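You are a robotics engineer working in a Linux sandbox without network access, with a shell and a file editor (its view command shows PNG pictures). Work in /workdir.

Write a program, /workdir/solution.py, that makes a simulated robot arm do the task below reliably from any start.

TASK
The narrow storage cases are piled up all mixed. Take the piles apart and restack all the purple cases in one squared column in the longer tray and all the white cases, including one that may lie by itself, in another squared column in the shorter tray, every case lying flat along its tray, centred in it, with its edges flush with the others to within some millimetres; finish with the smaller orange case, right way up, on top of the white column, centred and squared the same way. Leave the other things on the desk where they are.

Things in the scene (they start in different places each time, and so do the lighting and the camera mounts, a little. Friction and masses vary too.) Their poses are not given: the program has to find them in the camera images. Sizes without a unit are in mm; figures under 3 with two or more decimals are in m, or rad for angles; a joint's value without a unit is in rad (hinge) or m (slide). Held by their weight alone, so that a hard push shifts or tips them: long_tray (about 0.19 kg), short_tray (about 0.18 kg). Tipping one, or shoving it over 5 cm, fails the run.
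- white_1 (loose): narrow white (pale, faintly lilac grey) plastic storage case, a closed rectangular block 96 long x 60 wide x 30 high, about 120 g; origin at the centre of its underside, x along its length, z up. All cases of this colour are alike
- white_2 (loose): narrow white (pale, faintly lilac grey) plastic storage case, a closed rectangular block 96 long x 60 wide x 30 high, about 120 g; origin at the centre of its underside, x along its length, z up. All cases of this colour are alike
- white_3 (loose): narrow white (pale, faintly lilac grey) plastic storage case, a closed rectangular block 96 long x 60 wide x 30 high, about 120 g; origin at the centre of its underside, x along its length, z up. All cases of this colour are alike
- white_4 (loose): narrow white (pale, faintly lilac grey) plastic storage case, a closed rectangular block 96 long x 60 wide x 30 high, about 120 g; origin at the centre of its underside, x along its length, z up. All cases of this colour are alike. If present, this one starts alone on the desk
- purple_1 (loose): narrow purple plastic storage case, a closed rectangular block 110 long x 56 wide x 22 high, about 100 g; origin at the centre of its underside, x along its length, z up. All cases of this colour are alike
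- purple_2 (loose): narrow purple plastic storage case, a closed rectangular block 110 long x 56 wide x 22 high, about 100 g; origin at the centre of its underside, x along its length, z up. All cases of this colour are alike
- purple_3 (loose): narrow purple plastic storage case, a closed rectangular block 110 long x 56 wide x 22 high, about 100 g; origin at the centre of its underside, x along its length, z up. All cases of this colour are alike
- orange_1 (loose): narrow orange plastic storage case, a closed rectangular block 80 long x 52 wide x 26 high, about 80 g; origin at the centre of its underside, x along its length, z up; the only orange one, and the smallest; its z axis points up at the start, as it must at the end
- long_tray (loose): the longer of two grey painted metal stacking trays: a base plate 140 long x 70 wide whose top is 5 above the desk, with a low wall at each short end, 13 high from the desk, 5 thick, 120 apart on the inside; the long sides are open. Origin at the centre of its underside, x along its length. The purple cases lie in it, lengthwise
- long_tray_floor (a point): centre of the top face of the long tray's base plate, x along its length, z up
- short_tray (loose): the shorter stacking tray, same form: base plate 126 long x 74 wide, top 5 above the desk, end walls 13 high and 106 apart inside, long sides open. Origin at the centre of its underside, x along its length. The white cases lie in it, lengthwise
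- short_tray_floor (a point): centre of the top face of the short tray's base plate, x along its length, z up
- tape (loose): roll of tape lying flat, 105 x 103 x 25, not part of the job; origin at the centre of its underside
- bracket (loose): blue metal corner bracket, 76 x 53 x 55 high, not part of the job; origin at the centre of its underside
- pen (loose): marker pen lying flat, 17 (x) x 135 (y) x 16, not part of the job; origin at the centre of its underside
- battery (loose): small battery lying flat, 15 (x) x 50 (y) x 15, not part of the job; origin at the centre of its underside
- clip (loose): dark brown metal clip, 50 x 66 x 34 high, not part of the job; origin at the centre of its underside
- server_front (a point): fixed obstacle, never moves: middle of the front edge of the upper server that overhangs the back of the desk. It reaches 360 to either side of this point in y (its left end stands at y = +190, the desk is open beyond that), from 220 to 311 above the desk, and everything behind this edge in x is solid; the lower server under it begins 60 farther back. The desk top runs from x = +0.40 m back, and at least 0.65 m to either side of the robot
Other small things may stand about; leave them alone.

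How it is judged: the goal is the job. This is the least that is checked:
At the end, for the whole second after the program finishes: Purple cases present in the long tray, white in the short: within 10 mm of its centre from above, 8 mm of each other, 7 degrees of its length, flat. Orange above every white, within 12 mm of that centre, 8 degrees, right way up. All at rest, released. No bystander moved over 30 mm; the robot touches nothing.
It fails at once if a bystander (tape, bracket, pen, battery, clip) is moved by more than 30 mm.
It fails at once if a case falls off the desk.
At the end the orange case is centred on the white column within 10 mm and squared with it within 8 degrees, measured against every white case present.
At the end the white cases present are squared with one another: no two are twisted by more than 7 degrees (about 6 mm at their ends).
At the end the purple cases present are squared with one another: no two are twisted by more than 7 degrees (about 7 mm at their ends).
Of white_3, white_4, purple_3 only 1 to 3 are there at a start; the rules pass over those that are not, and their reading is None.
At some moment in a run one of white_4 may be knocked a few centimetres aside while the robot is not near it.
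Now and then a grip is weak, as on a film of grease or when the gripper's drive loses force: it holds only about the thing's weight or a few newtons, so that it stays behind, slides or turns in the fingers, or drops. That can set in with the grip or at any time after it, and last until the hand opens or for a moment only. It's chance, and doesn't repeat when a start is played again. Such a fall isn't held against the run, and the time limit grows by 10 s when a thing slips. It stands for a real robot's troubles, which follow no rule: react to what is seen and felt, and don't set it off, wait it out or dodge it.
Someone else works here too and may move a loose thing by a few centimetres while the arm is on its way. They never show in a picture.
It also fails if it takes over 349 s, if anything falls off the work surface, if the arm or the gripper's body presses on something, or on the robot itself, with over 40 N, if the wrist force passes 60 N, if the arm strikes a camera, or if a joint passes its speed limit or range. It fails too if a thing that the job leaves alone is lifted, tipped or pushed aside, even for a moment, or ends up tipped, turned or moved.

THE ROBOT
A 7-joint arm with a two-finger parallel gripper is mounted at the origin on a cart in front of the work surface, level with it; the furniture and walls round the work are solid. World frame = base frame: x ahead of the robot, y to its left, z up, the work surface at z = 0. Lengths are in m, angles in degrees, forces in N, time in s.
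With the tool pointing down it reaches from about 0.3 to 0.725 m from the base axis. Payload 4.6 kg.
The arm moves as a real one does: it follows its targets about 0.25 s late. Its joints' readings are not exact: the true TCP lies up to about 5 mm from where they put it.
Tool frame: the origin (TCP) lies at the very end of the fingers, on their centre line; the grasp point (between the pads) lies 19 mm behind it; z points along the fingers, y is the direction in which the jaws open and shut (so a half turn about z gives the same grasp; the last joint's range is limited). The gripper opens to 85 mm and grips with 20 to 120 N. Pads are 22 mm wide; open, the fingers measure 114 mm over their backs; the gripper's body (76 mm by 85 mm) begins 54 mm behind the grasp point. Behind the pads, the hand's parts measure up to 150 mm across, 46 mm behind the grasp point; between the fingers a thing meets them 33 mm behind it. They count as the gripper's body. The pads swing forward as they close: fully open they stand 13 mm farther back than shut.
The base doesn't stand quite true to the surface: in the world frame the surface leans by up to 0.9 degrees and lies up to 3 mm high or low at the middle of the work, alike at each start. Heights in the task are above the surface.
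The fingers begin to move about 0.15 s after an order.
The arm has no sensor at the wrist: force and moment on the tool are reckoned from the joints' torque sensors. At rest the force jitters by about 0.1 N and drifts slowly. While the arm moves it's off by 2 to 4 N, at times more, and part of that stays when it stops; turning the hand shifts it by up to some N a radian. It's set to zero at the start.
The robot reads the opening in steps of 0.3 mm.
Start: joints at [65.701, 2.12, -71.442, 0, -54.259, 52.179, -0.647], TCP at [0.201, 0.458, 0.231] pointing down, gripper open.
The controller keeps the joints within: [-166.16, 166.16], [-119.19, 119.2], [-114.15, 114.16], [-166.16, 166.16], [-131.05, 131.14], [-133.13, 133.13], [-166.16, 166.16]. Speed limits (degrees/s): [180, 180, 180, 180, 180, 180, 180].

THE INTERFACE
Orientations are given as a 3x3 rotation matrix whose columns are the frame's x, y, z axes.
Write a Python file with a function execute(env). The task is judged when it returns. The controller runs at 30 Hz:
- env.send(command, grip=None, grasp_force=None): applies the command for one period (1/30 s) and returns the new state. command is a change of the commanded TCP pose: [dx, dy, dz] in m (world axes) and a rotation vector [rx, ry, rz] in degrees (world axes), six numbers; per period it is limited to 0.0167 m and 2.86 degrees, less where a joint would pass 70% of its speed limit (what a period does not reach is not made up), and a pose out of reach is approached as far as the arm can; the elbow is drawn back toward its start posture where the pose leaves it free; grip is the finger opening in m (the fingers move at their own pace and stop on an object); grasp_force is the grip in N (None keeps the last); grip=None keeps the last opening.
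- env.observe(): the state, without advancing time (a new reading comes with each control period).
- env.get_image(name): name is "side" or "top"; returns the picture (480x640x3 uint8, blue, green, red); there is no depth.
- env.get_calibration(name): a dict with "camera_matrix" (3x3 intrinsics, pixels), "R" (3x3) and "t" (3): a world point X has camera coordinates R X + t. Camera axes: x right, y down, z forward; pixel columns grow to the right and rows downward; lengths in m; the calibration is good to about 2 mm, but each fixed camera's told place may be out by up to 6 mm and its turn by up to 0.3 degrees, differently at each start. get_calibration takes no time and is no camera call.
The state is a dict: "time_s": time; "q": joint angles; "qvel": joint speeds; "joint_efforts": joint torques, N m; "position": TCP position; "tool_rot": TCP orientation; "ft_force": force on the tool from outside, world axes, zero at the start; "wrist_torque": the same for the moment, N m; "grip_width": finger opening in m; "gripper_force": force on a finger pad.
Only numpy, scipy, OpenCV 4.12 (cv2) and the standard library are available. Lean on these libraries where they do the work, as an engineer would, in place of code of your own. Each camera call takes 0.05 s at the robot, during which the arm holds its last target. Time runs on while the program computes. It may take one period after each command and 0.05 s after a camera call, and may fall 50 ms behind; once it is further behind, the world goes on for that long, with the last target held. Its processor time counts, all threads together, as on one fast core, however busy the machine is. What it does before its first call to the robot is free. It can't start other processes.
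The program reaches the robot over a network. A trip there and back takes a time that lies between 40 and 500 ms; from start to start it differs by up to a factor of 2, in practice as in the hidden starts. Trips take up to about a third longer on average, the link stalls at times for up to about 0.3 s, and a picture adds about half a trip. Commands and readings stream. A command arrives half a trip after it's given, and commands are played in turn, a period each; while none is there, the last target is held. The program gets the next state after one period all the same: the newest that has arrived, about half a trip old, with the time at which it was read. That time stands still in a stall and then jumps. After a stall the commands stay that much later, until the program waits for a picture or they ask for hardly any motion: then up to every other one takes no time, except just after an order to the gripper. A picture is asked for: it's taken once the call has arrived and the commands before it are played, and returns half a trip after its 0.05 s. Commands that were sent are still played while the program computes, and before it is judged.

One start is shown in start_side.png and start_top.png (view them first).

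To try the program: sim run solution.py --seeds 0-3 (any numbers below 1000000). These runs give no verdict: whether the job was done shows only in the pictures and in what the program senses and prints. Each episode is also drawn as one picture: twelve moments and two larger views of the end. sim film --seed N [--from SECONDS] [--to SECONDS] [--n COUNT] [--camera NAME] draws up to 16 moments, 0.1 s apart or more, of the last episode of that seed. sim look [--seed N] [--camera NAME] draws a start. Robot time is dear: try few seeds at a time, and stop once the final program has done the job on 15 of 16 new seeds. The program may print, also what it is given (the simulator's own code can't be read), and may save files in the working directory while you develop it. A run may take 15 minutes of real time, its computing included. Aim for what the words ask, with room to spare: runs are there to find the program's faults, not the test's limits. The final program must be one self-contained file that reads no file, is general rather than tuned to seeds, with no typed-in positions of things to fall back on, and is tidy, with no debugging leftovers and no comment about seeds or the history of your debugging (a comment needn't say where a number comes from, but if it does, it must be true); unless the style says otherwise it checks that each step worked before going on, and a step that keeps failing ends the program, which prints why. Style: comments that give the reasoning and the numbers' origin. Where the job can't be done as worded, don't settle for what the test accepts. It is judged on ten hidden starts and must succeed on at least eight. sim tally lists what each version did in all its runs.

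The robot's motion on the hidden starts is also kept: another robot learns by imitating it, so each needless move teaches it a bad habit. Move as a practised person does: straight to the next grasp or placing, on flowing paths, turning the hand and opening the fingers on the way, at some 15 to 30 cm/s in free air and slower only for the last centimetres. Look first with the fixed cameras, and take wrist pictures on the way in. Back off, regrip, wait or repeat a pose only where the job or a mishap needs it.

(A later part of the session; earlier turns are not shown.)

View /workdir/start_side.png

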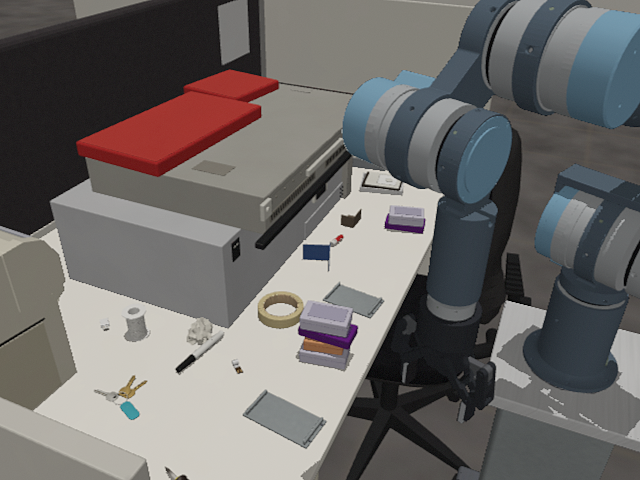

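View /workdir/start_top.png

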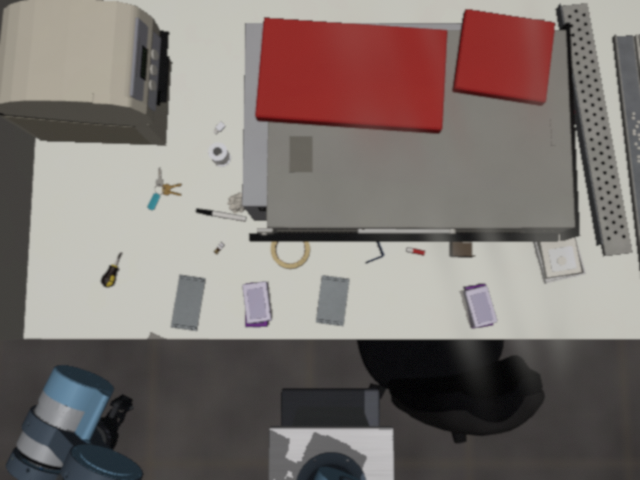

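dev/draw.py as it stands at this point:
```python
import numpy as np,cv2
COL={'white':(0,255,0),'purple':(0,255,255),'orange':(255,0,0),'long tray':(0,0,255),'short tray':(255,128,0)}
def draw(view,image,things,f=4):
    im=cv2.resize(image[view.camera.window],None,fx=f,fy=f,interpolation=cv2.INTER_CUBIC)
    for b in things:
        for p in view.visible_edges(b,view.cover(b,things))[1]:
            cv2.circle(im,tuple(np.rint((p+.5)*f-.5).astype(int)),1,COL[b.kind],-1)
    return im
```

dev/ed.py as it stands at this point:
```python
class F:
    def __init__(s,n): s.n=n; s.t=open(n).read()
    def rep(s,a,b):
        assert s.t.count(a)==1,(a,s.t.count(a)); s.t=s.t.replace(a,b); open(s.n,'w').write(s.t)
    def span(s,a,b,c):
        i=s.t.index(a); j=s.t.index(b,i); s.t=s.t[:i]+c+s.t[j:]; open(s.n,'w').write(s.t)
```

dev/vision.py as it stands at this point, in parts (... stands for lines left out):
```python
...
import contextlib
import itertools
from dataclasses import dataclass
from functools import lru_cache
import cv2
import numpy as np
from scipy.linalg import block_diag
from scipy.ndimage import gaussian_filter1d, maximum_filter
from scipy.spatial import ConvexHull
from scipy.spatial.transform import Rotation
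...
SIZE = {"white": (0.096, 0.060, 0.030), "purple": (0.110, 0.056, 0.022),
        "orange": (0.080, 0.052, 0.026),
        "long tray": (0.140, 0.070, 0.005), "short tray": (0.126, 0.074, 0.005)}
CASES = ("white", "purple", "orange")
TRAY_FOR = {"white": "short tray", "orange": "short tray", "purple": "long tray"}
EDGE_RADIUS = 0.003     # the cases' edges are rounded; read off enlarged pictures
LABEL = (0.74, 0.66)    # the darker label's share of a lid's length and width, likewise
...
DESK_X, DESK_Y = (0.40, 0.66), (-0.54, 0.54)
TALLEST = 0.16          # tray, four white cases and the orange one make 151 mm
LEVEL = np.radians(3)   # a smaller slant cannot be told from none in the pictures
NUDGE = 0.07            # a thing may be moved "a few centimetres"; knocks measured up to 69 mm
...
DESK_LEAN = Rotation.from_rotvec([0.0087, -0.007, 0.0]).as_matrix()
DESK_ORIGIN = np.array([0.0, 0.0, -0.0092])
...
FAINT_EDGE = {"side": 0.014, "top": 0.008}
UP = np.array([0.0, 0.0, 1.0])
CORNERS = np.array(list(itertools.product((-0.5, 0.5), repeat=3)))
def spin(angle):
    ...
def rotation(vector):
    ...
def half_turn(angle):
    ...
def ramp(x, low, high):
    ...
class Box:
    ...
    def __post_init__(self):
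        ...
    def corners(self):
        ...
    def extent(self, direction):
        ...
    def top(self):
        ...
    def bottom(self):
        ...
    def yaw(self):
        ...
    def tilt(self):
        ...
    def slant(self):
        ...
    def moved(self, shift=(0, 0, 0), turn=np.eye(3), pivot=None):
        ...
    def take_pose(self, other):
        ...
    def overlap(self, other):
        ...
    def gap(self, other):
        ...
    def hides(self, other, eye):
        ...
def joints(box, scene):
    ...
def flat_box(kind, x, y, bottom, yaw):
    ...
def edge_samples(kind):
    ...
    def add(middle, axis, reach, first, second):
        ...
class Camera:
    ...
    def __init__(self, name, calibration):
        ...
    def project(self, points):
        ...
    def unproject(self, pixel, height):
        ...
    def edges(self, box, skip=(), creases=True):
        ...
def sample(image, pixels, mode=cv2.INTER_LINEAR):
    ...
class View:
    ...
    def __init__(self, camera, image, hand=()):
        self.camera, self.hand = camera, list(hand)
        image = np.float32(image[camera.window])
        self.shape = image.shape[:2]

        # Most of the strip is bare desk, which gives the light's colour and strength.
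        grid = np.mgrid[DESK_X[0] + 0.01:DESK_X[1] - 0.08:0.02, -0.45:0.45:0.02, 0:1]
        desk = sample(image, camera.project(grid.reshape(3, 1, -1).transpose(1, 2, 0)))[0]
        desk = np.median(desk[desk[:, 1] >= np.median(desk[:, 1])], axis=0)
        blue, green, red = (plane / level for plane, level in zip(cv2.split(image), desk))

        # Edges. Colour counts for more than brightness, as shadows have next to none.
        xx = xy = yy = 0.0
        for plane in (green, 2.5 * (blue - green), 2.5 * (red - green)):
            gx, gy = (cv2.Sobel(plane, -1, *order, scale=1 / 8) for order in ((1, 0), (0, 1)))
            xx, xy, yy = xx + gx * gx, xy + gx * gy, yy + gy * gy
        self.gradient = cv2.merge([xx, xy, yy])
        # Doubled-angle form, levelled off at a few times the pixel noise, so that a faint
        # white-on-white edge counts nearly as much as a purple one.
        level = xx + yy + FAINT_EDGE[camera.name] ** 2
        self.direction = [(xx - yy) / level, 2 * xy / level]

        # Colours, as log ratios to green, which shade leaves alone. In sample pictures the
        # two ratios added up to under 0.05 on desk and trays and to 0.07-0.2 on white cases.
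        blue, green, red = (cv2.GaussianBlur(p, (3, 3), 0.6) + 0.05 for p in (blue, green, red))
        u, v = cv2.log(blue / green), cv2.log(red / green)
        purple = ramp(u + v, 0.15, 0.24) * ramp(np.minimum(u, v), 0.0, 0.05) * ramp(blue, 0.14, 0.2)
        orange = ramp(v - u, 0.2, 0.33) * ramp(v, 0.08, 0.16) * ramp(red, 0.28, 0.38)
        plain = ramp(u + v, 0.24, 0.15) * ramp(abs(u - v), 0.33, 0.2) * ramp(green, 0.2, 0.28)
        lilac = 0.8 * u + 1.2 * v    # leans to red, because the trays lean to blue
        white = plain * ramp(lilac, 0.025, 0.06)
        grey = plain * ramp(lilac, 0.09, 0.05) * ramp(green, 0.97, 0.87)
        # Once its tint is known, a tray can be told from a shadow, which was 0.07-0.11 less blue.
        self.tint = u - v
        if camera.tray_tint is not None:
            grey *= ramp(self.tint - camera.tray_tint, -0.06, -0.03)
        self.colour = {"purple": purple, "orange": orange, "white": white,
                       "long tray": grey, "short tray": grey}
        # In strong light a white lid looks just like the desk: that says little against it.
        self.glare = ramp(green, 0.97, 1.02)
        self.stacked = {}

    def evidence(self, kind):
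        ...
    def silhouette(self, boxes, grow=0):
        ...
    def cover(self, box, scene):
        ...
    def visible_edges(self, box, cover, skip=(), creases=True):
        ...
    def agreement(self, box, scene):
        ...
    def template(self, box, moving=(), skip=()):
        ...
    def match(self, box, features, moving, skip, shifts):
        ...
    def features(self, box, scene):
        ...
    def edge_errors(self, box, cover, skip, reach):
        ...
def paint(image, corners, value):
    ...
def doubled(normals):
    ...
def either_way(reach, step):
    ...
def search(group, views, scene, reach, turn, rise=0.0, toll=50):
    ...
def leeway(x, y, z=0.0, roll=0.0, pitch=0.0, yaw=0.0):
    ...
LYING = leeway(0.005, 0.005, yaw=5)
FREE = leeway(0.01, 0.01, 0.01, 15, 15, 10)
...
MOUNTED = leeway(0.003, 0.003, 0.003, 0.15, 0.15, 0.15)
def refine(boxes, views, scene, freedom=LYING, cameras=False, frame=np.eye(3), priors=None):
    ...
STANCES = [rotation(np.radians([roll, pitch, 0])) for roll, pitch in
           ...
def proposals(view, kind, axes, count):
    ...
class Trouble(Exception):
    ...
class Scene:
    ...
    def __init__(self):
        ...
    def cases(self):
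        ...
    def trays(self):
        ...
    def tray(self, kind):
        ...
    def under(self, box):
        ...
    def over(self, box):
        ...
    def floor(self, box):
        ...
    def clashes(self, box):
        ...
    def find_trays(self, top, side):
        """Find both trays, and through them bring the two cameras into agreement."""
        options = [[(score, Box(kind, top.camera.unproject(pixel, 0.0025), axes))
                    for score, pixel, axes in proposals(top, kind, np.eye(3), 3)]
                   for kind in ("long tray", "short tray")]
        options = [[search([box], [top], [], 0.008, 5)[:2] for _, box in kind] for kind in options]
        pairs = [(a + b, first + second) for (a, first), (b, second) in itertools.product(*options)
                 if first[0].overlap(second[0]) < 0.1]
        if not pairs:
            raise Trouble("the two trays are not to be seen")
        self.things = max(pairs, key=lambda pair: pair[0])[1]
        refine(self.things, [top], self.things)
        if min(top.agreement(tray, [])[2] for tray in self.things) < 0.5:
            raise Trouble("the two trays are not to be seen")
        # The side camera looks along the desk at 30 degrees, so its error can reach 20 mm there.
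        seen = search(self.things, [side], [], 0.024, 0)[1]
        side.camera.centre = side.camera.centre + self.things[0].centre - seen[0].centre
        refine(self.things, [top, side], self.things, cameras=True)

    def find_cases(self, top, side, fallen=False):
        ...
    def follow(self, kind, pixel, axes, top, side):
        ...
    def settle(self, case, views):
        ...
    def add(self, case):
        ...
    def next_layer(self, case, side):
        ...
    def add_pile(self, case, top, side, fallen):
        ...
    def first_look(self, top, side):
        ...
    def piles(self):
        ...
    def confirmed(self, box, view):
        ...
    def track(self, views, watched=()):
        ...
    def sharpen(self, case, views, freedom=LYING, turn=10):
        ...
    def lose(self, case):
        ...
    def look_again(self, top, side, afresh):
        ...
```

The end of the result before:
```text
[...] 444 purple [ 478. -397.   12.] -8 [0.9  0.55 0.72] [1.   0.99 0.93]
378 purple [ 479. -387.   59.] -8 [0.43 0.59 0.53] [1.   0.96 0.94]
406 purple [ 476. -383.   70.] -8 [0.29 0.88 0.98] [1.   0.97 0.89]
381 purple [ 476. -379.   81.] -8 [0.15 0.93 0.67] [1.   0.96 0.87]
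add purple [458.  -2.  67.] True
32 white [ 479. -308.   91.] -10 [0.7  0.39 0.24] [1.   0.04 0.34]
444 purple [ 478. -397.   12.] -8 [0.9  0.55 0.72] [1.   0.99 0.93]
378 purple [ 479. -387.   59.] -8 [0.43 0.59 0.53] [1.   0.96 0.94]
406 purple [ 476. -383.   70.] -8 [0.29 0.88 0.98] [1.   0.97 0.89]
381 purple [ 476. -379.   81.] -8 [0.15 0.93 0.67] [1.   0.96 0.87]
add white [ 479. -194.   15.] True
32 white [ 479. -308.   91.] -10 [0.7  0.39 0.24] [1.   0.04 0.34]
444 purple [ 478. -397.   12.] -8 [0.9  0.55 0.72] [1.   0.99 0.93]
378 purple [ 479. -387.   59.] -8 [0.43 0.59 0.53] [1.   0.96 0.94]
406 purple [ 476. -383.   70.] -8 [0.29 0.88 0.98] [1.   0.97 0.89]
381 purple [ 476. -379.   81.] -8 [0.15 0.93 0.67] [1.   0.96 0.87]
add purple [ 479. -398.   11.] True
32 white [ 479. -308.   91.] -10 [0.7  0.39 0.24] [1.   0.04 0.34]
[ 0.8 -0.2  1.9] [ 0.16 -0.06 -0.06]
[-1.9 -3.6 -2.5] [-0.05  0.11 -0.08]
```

```bash
cd /workdir; mkdir -p data/g; cat > grab.py <<'E'
import pickle,cv2,time
def execute(env):
    d={'state':env.observe()}
    for n in ('top','side'): d[n]=cv2.imencode('.png',env.get_image(n))[1]; d['c'+n]=env.get_calibration(n)
    import os
    pickle.dump(d,open('/workdir/data/g/%d.pk'%int(abs(d['ctop']['t'][0])*1e8),'wb'))
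E
time sim run grab.py --seeds 1000-1059 | tail -3; ls data/g | wc -l; du -sh data
```

```text
seed 1059: ran (2.05 s)
  peaks (forces smoothed over 0.04 s; joint_speed as a share of its limit): {'wrist_N': 0.03, 'joint_speed': 0.0}
60 run
60
328M	data

real	0m59.965s
user	0m0.017s
sys	0m0.011s
```

```bash
cd /workdir/dev; cat vision.py task.py > both.py; cat > t12.py <<'E'
import pickle,glob,sys,os,time
from both import *
from draw import draw
np.set_printoptions(suppress=True,precision=2)
class Env:
    def __init__(s,d): s.d=d
    def observe(s): return s.d['state']
    def get_calibration(s,n): return s.d['c'+n]
    def get_image(s,n): return cv2.imdecode(s.d[n],1)
def first(d,hand):
    e=Env(d); a=Arm(e); h=hand_boxes(*a.pose,.085)
    h={'all':h,'none':[],'nowrist':h[:2]+h[3:]}[hand]
    top,side=[View(Camera(n,d['c'+n]),e.get_image(n),h) for n in('top','side')]
    s=Scene(); s.first_look(top,side); return s,top,side
def valid(P):
    P=sorted(P); A=[p for p in P if p in('wop','wopw')];B=[p for p in P if p in('pw','pwp')]
    return len(A)==1 and len(B)==1 and sorted(set(P)-set(A+B)-{'w'})==['l','s'] and len(P)==len(set(P))
FILES=sorted(glob.glob('../data/g/*.pk'),key=os.path.getmtime)
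def one(a):
    i,hand=a; d=pickle.load(open(FILES[i],'rb'))
    try: s,top,side=first(d,hand)
    except Trouble as t: return i,False,str(t)
    P=[''.join(b.kind[0] for b in p) for p in s.piles()]
    far=[p for p,q in zip(P,s.piles()) if q[0].centre[1]<-.3]
    ag=np.min([side.agreement(b,s.things) for b in s.cases],0)
    # case colour left unexplained within the row
    un=sum(side.colour[k] for k in('purple','orange'))*(1-side.silhouette(s.things,grow=2))
    return i,valid(P),P,far,ag,round(float(un.sum()))
if __name__=='__main__':
    from multiprocessing import Pool
    for hand in sys.argv[1:]:
        print(hand)
        R=Pool(os.cpu_count()).map(one,[(i,hand) for i in range(len(FILES))])
        for r in R:
            if not r[1] or r[3] in (['wopw'],['wop'],['pwp']) or r[4][1]<.55 or r[4][2]<.55: print(' ',*r)
        print(sum(r[1] for r in R),len(R))
E
nproc; time python t12.py all none
```

```text
4
all
  4 True ['l', 's', 'pwp', 'wopw'] ['wopw'] [0.19 0.6  0.82] 3654
  6 True ['l', 's', 'pwp', 'wop', 'w'] ['wop'] [0.26 0.76 0.92] 3533
  9 True ['l', 's', 'wopw', 'pwp'] ['pwp'] [0.23 0.7  0.88] 4004
  10 True ['l', 's', 'pwp', 'w', 'wopw'] ['wopw'] [0.32 0.78 0.88] 3645
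  11 False the two trays are not to be seen
  16 True ['l', 's', 'pw', 'wopw'] ['wopw'] [0.39 0.77 0.79] 3461
  18 True ['l', 's', 'wop', 'w', 'pwp'] ['pwp'] [0.3  0.69 0.64] 3907
  20 False ['l', 's', 'pwp'] ['l'] [0.36 0.76 0.92] 4968
  26 True ['l', 's', 'pw', 'wopw'] ['wopw'] [0.35 0.77 0.88] 3826
  30 True ['l', 's', 'pwp', 'w', 'wop'] ['wop'] [0.32 0.8  0.89] 3857
  37 True ['l', 's', 'w', 'pwp', 'wopw'] ['wopw'] [0.3  0.79 0.71] 3256
  39 False ['l', 's', 'w', 'wopw', 'wwp'] ['wwp'] [0.07 0.05 0.55] 3815
  42 True ['l', 's', 'wopw', 'pwp', 'w'] ['pwp'] [0.29 0.76 0.87] 3648
  49 True ['l', 's', 'w', 'wop', 'pwp'] ['pwp'] [0.39 0.67 0.72] 3600
  53 False the two trays are not to be seen
  56 True ['l', 's', 'wopw', 'pwp', 'w'] ['pwp'] [0.21 0.75 0.89] 3770
  59 True ['l', 's', 'w', 'pw', 'wopw'] ['wopw'] [0.44 0.61 0.79] 3369
56 60
none
  4 True ['l', 's', 'pwp', 'wopw'] ['wopw'] [0.25 0.74 0.77] 3654
  6 True ['l', 's', 'pwp', 'wop', 'w'] ['wop'] [0.26 0.76 0.93] 3533
  9 True ['l', 's', 'wopw', 'pwp'] ['pwp'] [0.23 0.7  0.85] 4004
  10 True ['l', 's', 'pwp', 'w', 'wopw'] ['wopw'] [0.32 0.78 0.88] 3645
  11 False the two trays are not to be seen
  16 True ['l', 's', 'pw', 'wopw'] ['wopw'] [0.39 0.77 0.82] 3461
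  18 True ['l', 's', 'wop', 'w', 'pwp'] ['pwp'] [0.31 0.68 0.63] 3907
  26 True ['l', 's', 'pw', 'wopw'] ['wopw'] [0.4  0.77 0.85] 3826
  30 True ['l', 's', 'pwp', 'w', 'wop'] ['wop'] [0.32 0.79 0.88] 3857
  37 True ['l', 's', 'w', 'pwp', 'wopw'] ['wopw'] [0.36 0.77 0.86] 3256
  39 False ['l', 's', 'wwp', 'w', 'wopw'] ['wwp'] [0.17 0.09 0.55] 3778
  42 True ['l', 's', 'wopw', 'pwp', 'w'] ['pwp'] [0.31 0.76 0.87] 3648
  49 True ['l', 's', 'w', 'wop', 'pwp'] ['pwp'] [0.39 0.67 0.72] 3600
  53 False the two trays are not to be seen
  56 True ['l', 's', 'wopw', 'pwp', 'w'] ['pwp'] [0.21 0.74 0.89] 3770
  59 True ['l', 's', 'w', 'pw', 'wopw'] ['wopw'] [0.44 0.61 0.79] 3369
57 60

real	0m31.460s
user	1m53.255s
sys	0m0.791s
```

```bash
cd /workdir/dev; cat > t13.py <<'E'
from t12 import *
T=[]
for i in map(int,sys.argv[1:]):
    d=pickle.load(open(FILES[i],'rb')); e=Env(d)
    top,side=[View(Camera(n,d['c'+n]),e.get_image(n),[]) for n in('top','side')]
    s=Scene()
    try: s.first_look(top,side)
    except Trouble as t: print(t)
    for b in s.things: print(i,b.kind,(b.centre*1e3).round(),round(np.degrees(b.yaw)),np.round(side.agreement(b,s.things),2),np.round(top.agreement(b,s.things),2))
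    a=draw(top,e.get_image('top'),s.things,2); b=draw(side,e.get_image('side'),s.things,3)[150:1000,330:]
    w=max(a.shape[1],b.shape[1]); im=np.vstack([cv2.copyMakeBorder(x,0,0,0,w-x.shape[1],0) for x in (a,b)]); T.append(cv2.copyMakeBorder(im,0,300,0,200,0)[:1130,:950])
cv2.imwrite('../pics/o.png',np.vstack([np.hstack(T[i:i+2]) for i in range(0,len(T),2)]))
E
python t13.py 11 53 39 20
```

View /workdir/pics/o.png

```text
the two trays are not to be seen
11 long tray [ 452. -185.    3.] 8 [1.   0.89 0.71] [1.   0.68 0.87]
11 short tray [641.  80.   2.] -64 [1.   0.27 0.27] [1.   0.96 0.29]
the two trays are not to be seen
53 long tray [444. 262.   3.] 1 [1.   0.87 0.27] [0.96 0.78 0.28]
53 short tray [473. 190.   3.] 1 [0.92 0.94 0.81] [1.   0.56 0.87]
39 long tray [476. 381.   2.] -5 [1.   0.96 0.94] [1.   0.98 0.96]
39 short tray [472. 196.   3.] 8 [1.   0.95 0.89] [1.   0.98 0.94]
39 purple [ 468. -379.   71.] 17 [1.   0.83 0.88] [1.   0.91 0.88]
39 white [ 462. -379.   45.] 8 [0.47 0.85 0.55] [0.15 0.78 0.55]
39 white [ 461. -384.   15.] 7 [0.17 0.09 0.83] [0.02 0.31 0.55]
39 white [473.   2.  15.] 5 [1.   0.88 0.94] [1.   0.91 0.92]
39 white [ 457. -184.   93.] -7 [1.   0.86 0.9 ] [1.   0.9  0.84]
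39 purple [ 456. -181.   67.] 3 [0.45 0.81 0.95] [0.16 0.72 0.92]
39 orange [ 459. -186.   43.] 1 [0.33 0.8  0.98] [0. 0. 0.]
39 white [ 459. -188.   15.] 6 [0.48 0.84 0.94] [0.02 0.68 0.55]
20 long tray [ 477. -372.    2.] 5 [1.   0.92 0.89] [1.   0.96 0.93]
20 short tray [477.   3.   3.] -5 [1.   0.95 0.91] [1.   0.96 0.91]
20 purple [ 466. -175.   63.] 3 [1.   0.91 0.96] [1.   0.96 0.98]
20 white [ 461. -178.   37.] 2 [0.42 0.75 0.92] [0.06 0.69 0.99]
20 purple [ 462. -182.   11.] 1 [0.35 0.78 0.98] [0.03 0.67 0.55]
20 white [476. 391.  93.] 15 [1.   0.89 0.85] [1.   0.04 0.32]
20 purple [476. 386.  67.] 22 [0.25 0.79 0.98] [0.2  0.57 0.73]
20 orange [463. 379.  43.] 19 [0.25 0.69 0.71] [0.08 0.02 0.85]
20 white [475. 382.  15.] 6 [0.37 0.76 0.93] [0.19 0.41 0.85]
```

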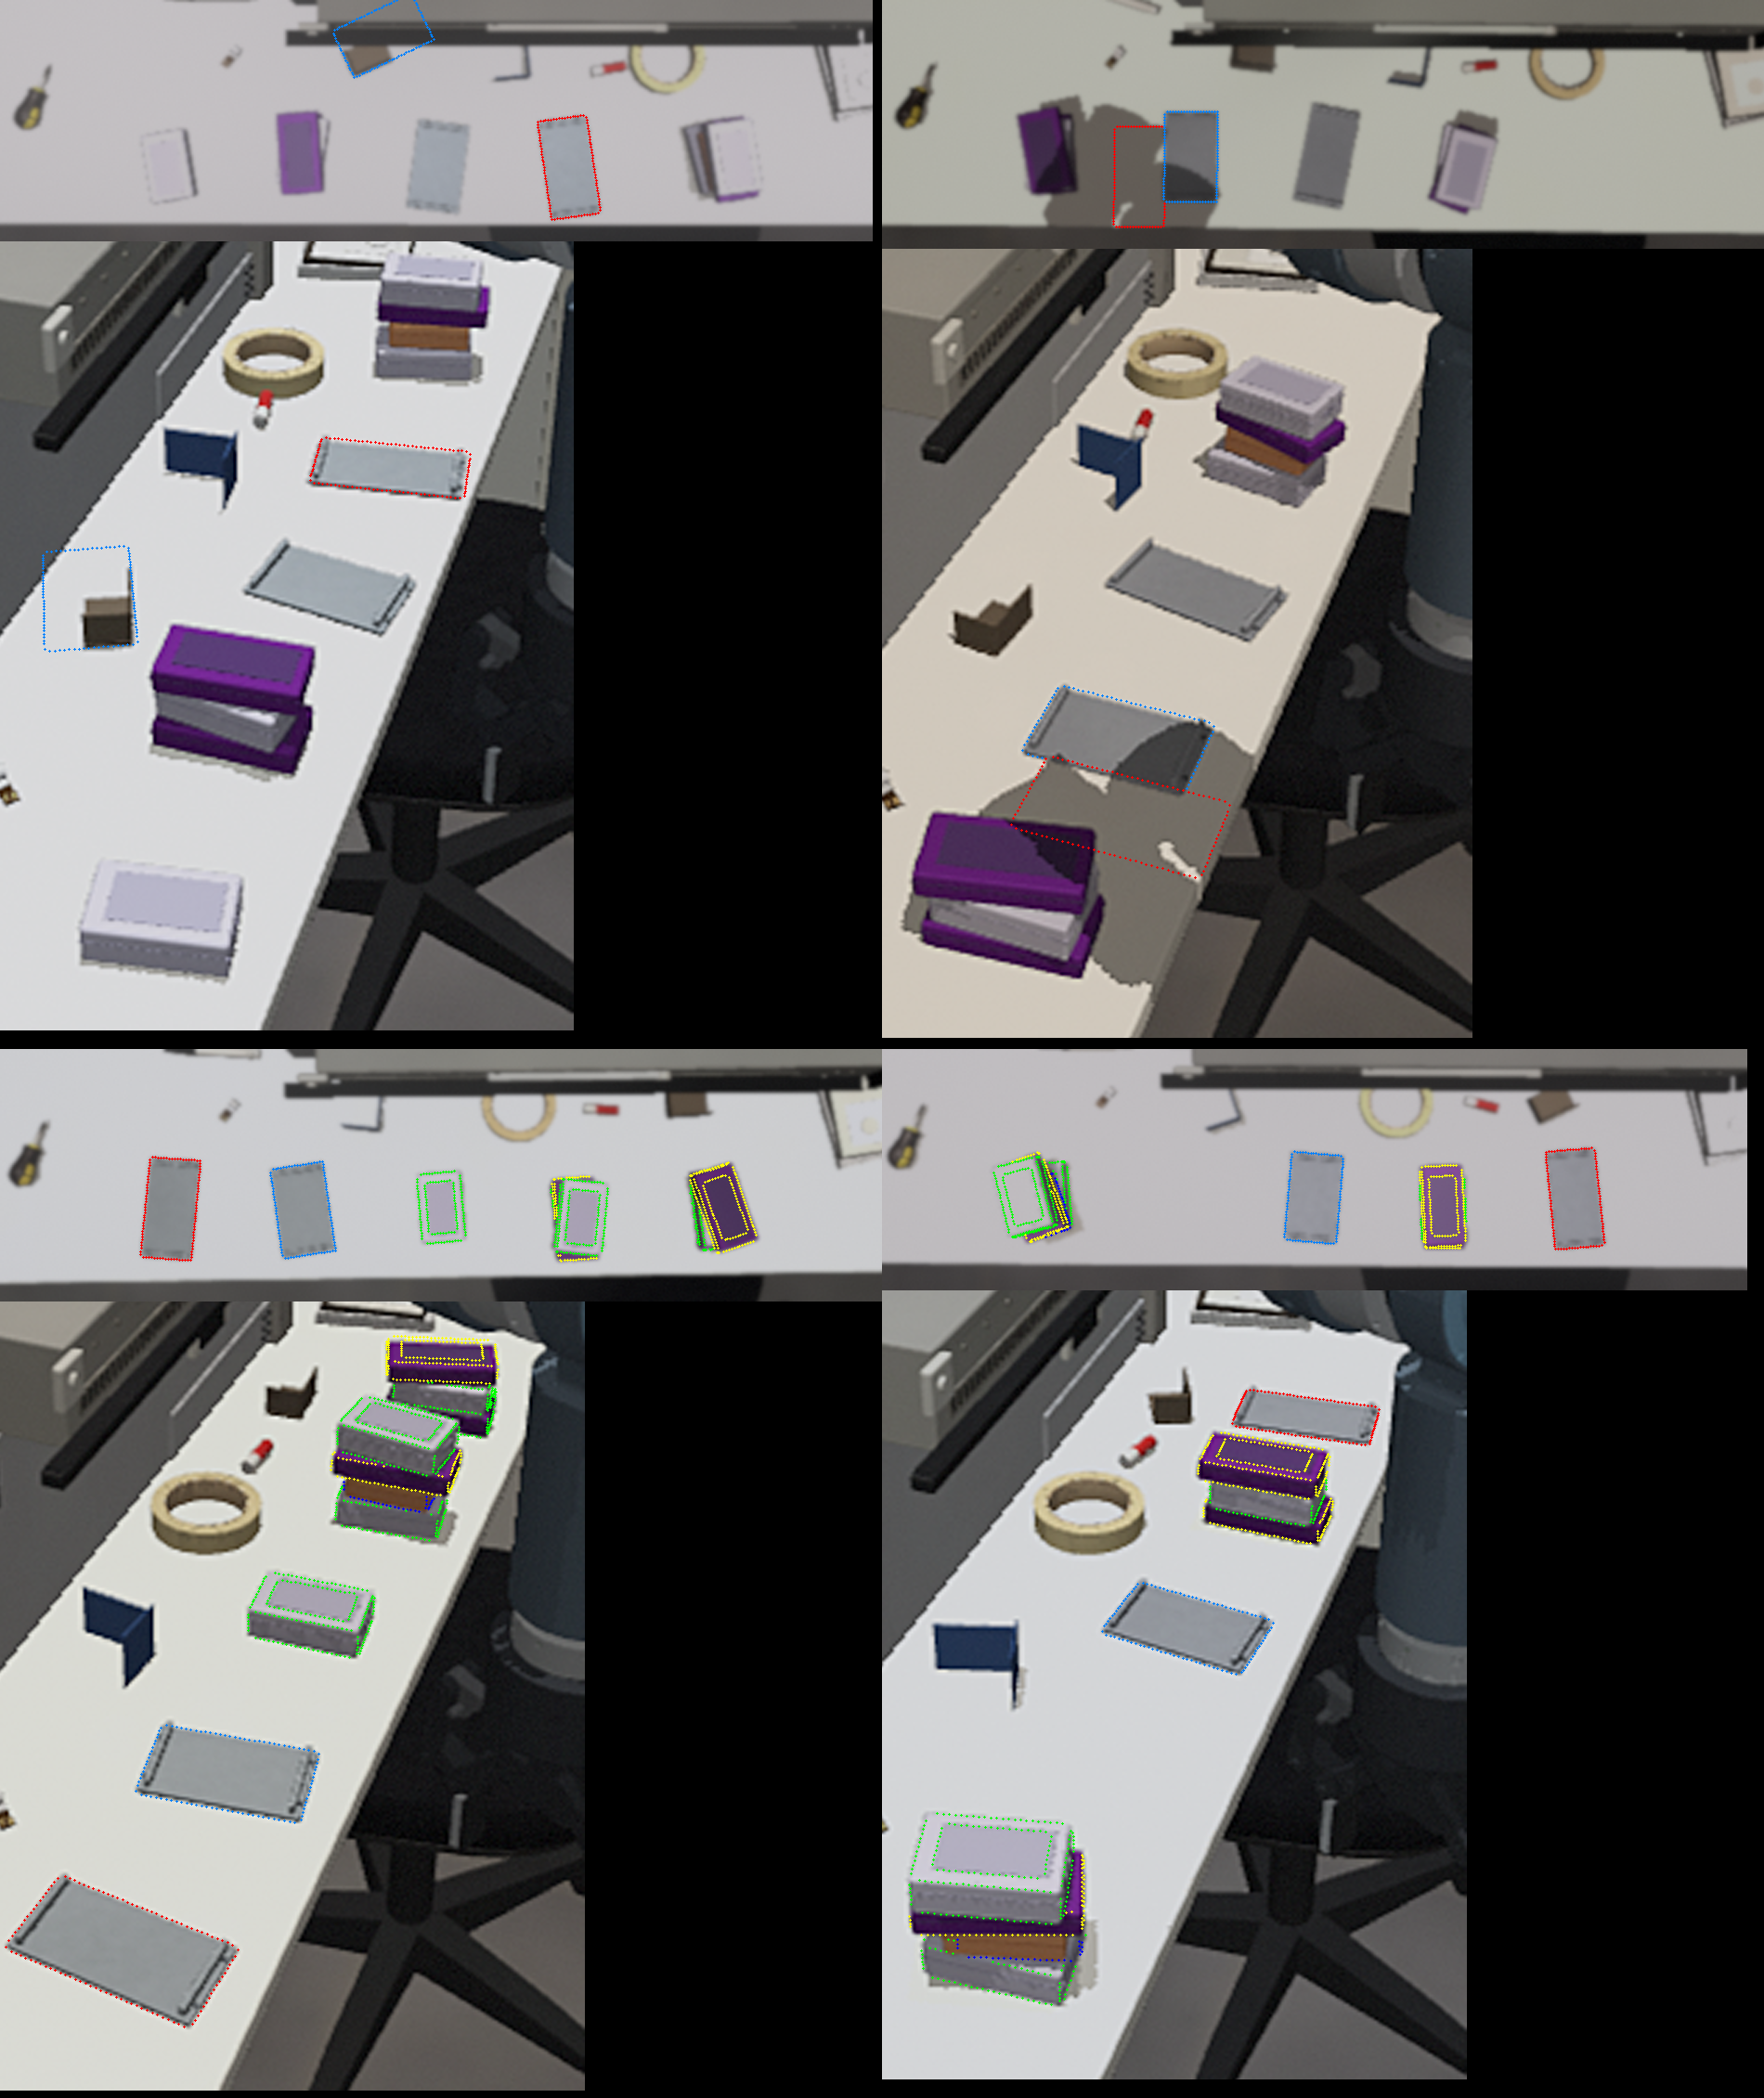

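```bash
cd /workdir/dev; python - <<'E'
from ed import F
v=F('vision.py'); t=F('task.py')
v.span("        # Once its tint is known, a tray","        self.colour = {","""        # Until a tray's tint is known, its colour says nothing either way (0.5), as the arm's
        # shadow is just as grey. That was 0.07-0.11 less blue than the trays.
        self.tint = u - v
        if camera.tray_tint is None:
            grey = np.full_like(green, 0.5)
        else:
            grey = (plain * ramp(lilac, 0.09, 0.05) * ramp(green, 0.97, 0.87)
                    * ramp(self.tint - camera.tray_tint, -0.06, -0.03))
        self.uvg = u, v, green  # DEBUG
""")
v.rep("""        grey = plain * ramp(lilac, 0.09, 0.05) * ramp(green, 0.97, 0.87)
""","")
v.rep("""        # In sample""","""        # In sample""") if 0 else 0
v.span("        options = [[(score, Box(kind, top.camera.unproject","        pairs = [","""        options = [[search([Box(kind, top.camera.unproject(pixel, 0.0025), axes)], [top], [], 0.008, 5)[:2]
                    for _, pixel, axes in proposals(top, kind, np.eye(3), 5)]
                   for kind in ("long tray", "short tray")]
""")
E
cat > t14.py <<'E'
from t12 import *
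def one(i):
    d=pickle.load(open(FILES[i],'rb'))
    try: s,top,side=first(d,'none')
    except Trouble as t: return i,str(t)
    P=[''.join(b.kind[0] for b in p) for p in s.piles()]
    m=cv2.erode(np.uint8(side.silhouette(s.trays)>side.silhouette(s.cases,grow=1)),None,iterations=2)>0
    uv=[np.median(x[m]) for x in side.uvg]
    e=Env(d); v2=View(side.camera,e.get_image('side'));t2=View(top.camera,e.get_image('top'))
    return i,valid(P),P,np.array(uv),'edges',np.array([min(v.agreement(t,s.things)[2] for t in s.trays) for v in (top,side)]),'col',np.array([min(v.agreement(t,s.things)[1] for t in s.trays) for v in (t2,v2)])
if __name__=='__main__':
    from multiprocessing import Pool
    for r in Pool(4).map(one,range(len(FILES))): print(*r)
E
cat vision.py task.py > both.py; python t14.py
```

```text
0 True ['l', 's', 'pwp', 'wop'] [-0.01 -0.01  0.73] edges [0.95 0.89] col [0.99 0.94]
1 True ['l', 's', 'wop', 'pwp'] [ 0.02 -0.07  0.71] edges [0.95 0.92] col [0.84 0.86]
2 True ['l', 's', 'pw', 'wopw'] [ 0.06 -0.04  0.74] edges [0.95 0.93] col [0.84 0.87]
3 True ['l', 's', 'wopw', 'pwp'] [ 0.03 -0.03  0.74] edges [0.94 0.88] col [0.94 0.85]
4 True ['l', 's', 'pwp', 'wopw'] [ 0.05 -0.04  0.65] edges [0.95 0.9 ] col [0.85 0.87]
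5 True ['l', 's', 'pwp', 'wopw', 'w'] [ 0.06 -0.06  0.7 ] edges [0.96 0.9 ] col [0.82 0.81]
6 True ['l', 's', 'pwp', 'wop', 'w'] [-0.   -0.05  0.71] edges [0.94 0.9 ] col [0.97 0.91]
7 True ['l', 's', 'wopw', 'pw'] [ 0.03 -0.03  0.75] edges [0.88 0.87] col [0.94 0.87]
8 True ['l', 's', 'wop', 'pwp', 'w'] [ 0.04 -0.05  0.7 ] edges [0.96 0.9 ] col [0.82 0.82]
9 True ['l', 's', 'wopw', 'pwp'] [ 0.03 -0.02  0.7 ] edges [0.96 0.89] col [0.9 0.9]
10 True ['l', 's', 'pwp', 'w', 'wopw'] [ 0.02 -0.02  0.75] edges [0.88 0.86] col [0.96 0.93]
11 True ['l', 's', 'pwp', 'w', 'wopw'] [ 0.03 -0.05  0.82] edges [0.87 0.87] col [0.61 0.87]
12 True ['l', 's', 'pwp', 'wopw', 'w'] [ 0.06 -0.04  0.7 ] edges [0.95 0.88] col [0.89 0.84]
13 True ['l', 's', 'wop', 'pwp', 'w'] [ 0.04 -0.05  0.73] edges [0.91 0.89] col [0.84 0.84]
14 True ['l', 's', 'pwp', 'wopw'] [ 0.05 -0.05  0.71] edges [0.96 0.88] col [0.83 0.81]
15 True ['l', 's', 'pw', 'wopw'] [-0.   -0.03  0.78] edges [0.94 0.83] col [0.97 0.88]
16 True ['l', 's', 'pw', 'wopw'] [-0.01 -0.04  0.78] edges [0.94 0.89] col [0.98 0.92]
17 True ['l', 's', 'wop', 'w', 'pw'] [ 0.06 -0.03  0.73] edges [0.94 0.9 ] col [0.9  0.83]
18 True ['l', 's', 'wop', 'w', 'pwp'] [ 0.03 -0.06  0.74] edges [0.94 0.91] col [0.86 0.85]
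19 True ['l', 's', 'pwp', 'wop', 'w'] [ 0.   -0.    0.74] edges [0.94 0.9 ] col [0.97 0.95]
20 True ['l', 's', 'pwp', 'wopw'] [ 0.03 -0.02  0.76] edges [0.91 0.89] col [0.95 0.89]
21 True ['l', 's', 'pwp', 'w', 'wopw'] [ 0.07 -0.03  0.7 ] edges [0.95 0.85] col [0.89 0.79]
22 True ['l', 's', 'w', 'pwp', 'wopw'] [ 0.04 -0.05  0.5 ] edges [0.95 0.88] col [0.84 0.86]
23 True ['l', 's', 'w', 'pw', 'wopw'] [ 0.04 -0.02  0.68] edges [0.95 0.87] col [0.87 0.86]
24 True ['l', 's', 'wopw', 'pw'] [ 0.02 -0.04  0.68] edges [0.95 0.88] col [0.88 0.88]
25 True ['l', 's', 'pwp', 'wop'] [ 0.04 -0.03  0.72] edges [0.96 0.91] col [0.87 0.84]
26 True ['l', 's', 'pw', 'wopw'] [ 0.02 -0.07  0.65] edges [0.96 0.91] col [0.86 0.82]
27 True ['l', 's', 'w', 'wopw', 'pw'] [ 0.02 -0.05  0.73] edges [0.93 0.86] col [0.89 0.84]
28 True ['l', 's', 'pwp', 'wopw', 'w'] [ 0.03 -0.06  0.77] edges [0.95 0.89] col [0.87 0.83]
29 True ['l', 's', 'pwp', 'wopw', 'w'] [ 0.02 -0.07  0.74] edges [0.9  0.89] col [0.86 0.88]
30 True ['l', 's', 'pwp', 'w', 'wop'] [ 0.06 -0.06  0.76] edges [0.96 0.9 ] col [0.86 0.83]
31 True ['l', 's', 'wopw', 'w', 'pwp'] [ 0.02 -0.02  0.69] edges [0.96 0.9 ] col [0.87 0.87]
32 True ['l', 's', 'wop', 'pw', 'w'] [ 0.01 -0.06  0.74] edges [0.92 0.89] col [0.91 0.88]
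33 True ['l', 's', 'wopw', 'pwp'] [ 0.01 -0.05  0.74] edges [0.96 0.9 ] col [0.86 0.86]
34 True ['l', 's', 'pwp', 'w', 'wopw'] [ 0.06 -0.05  0.72] edges [0.96 0.87] col [0.84 0.77]
35 True ['l', 's', 'wopw', 'pw'] [ 0.06 -0.03  0.66] edges [0.94 0.88] col [0.9  0.85]
36 True ['l', 's', 'w', 'pwp', 'wopw'] [0.04 0.   0.72] edges [0.94 0.84] col [0.76 0.81]
37 True ['l', 's', 'w', 'pwp', 'wopw'] [ 0.03 -0.05  0.54] edges [0.88 0.87] col [0.85 0.88]
38 True ['l', 's', 'wopw', 'pwp'] [ 0.08 -0.01  0.74] edges [0.96 0.89] col [0.77 0.83]
39 False ['l', 's', 'wwp', 'w', 'wopw'] [ 0.04 -0.02  0.74] edges [0.94 0.89] col [0.97 0.9 ]
40 True ['l', 's', 'wopw', 'pw', 'w'] [ 0.05 -0.06  0.64] edges [0.96 0.91] col [0.89 0.84]
41 True ['l', 's', 'wopw', 'pw'] [ 0.   -0.01  0.75] edges [0.94 0.88] col [0.97 0.93]
42 True ['l', 's', 'wopw', 'pwp', 'w'] [ 0.02 -0.05  0.73] edges [0.95 0.91] col [0.95 0.88]
43 True ['l', 's', 'wop', 'pwp', 'w'] [ 0.04 -0.05  0.7 ] edges [0.95 0.9 ] col [0.89 0.85]
44 True ['l', 's', 'wopw', 'pwp'] [ 0.03 -0.04  0.72] edges [0.93 0.86] col [0.98 0.88]
45 True ['l', 's', 'pw', 'wopw', 'w'] [ 0.01 -0.05  0.73] edges [0.96 0.87] col [0.88 0.8 ]
46 True ['l', 's', 'pw', 'wopw'] [ 0.06 -0.05  0.73] edges [0.96 0.9 ] col [0.86 0.87]
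47 True ['l', 's', 'pwp', 'wop'] [ 0.02 -0.06  0.51] edges [0.92 0.88] col [0.9  0.85]
48 True ['l', 's', 'wop', 'pw', 'w'] [ 0.07 -0.04  0.74] edges [0.95 0.86] col [0.83 0.86]
49 True ['l', 's', 'w', 'wop', 'pwp'] [ 0.04 -0.03  0.73] edges [0.95 0.89] col [0.9  0.87]
50 True ['l', 's', 'pwp', 'w', 'wopw'] [ 0.04 -0.05  0.68] edges [0.95 0.75] col [0.82 0.65]
51 True ['l', 's', 'w', 'pwp', 'wop'] [ 0.03 -0.07  0.69] edges [0.97 0.9 ] col [0.83 0.83]
52 True ['l', 's', 'wopw', 'pwp'] [-0.04 -0.03  0.79] edges [0.88 0.86] col [0.94 0.91]
53 True ['l', 's', 'pwp', 'wopw'] [ 0.06 -0.03  0.68] edges [0.87 0.86] col [0.48 0.87]
54 True ['l', 's', 'wopw', 'pwp', 'w'] [ 0.05 -0.05  0.66] edges [0.96 0.9 ] col [0.82 0.83]
55 True ['l', 's', 'wopw', 'pwp', 'w'] [ 0.06 -0.03  0.69] edges [0.97 0.88] col [0.86 0.86]
56 True ['l', 's', 'wopw', 'pwp', 'w'] [ 0.03 -0.04  0.69] edges [0.95 0.91] col [0.9  0.87]
57 True ['l', 's', 'wopw', 'w', 'pw'] [ 0.06 -0.06  0.72] edges [0.95 0.9 ] col [0.82 0.87]
58 True ['l', 's', 'wopw', 'pwp', 'w'] [ 0.04 -0.05  0.65] edges [0.92 0.9 ] col [0.87 0.84]
59 True ['l', 's', 'w', 'pw', 'wopw'] [0.02 0.01 0.72] edges [0.95 0.89] col [0.98 0.93]
```

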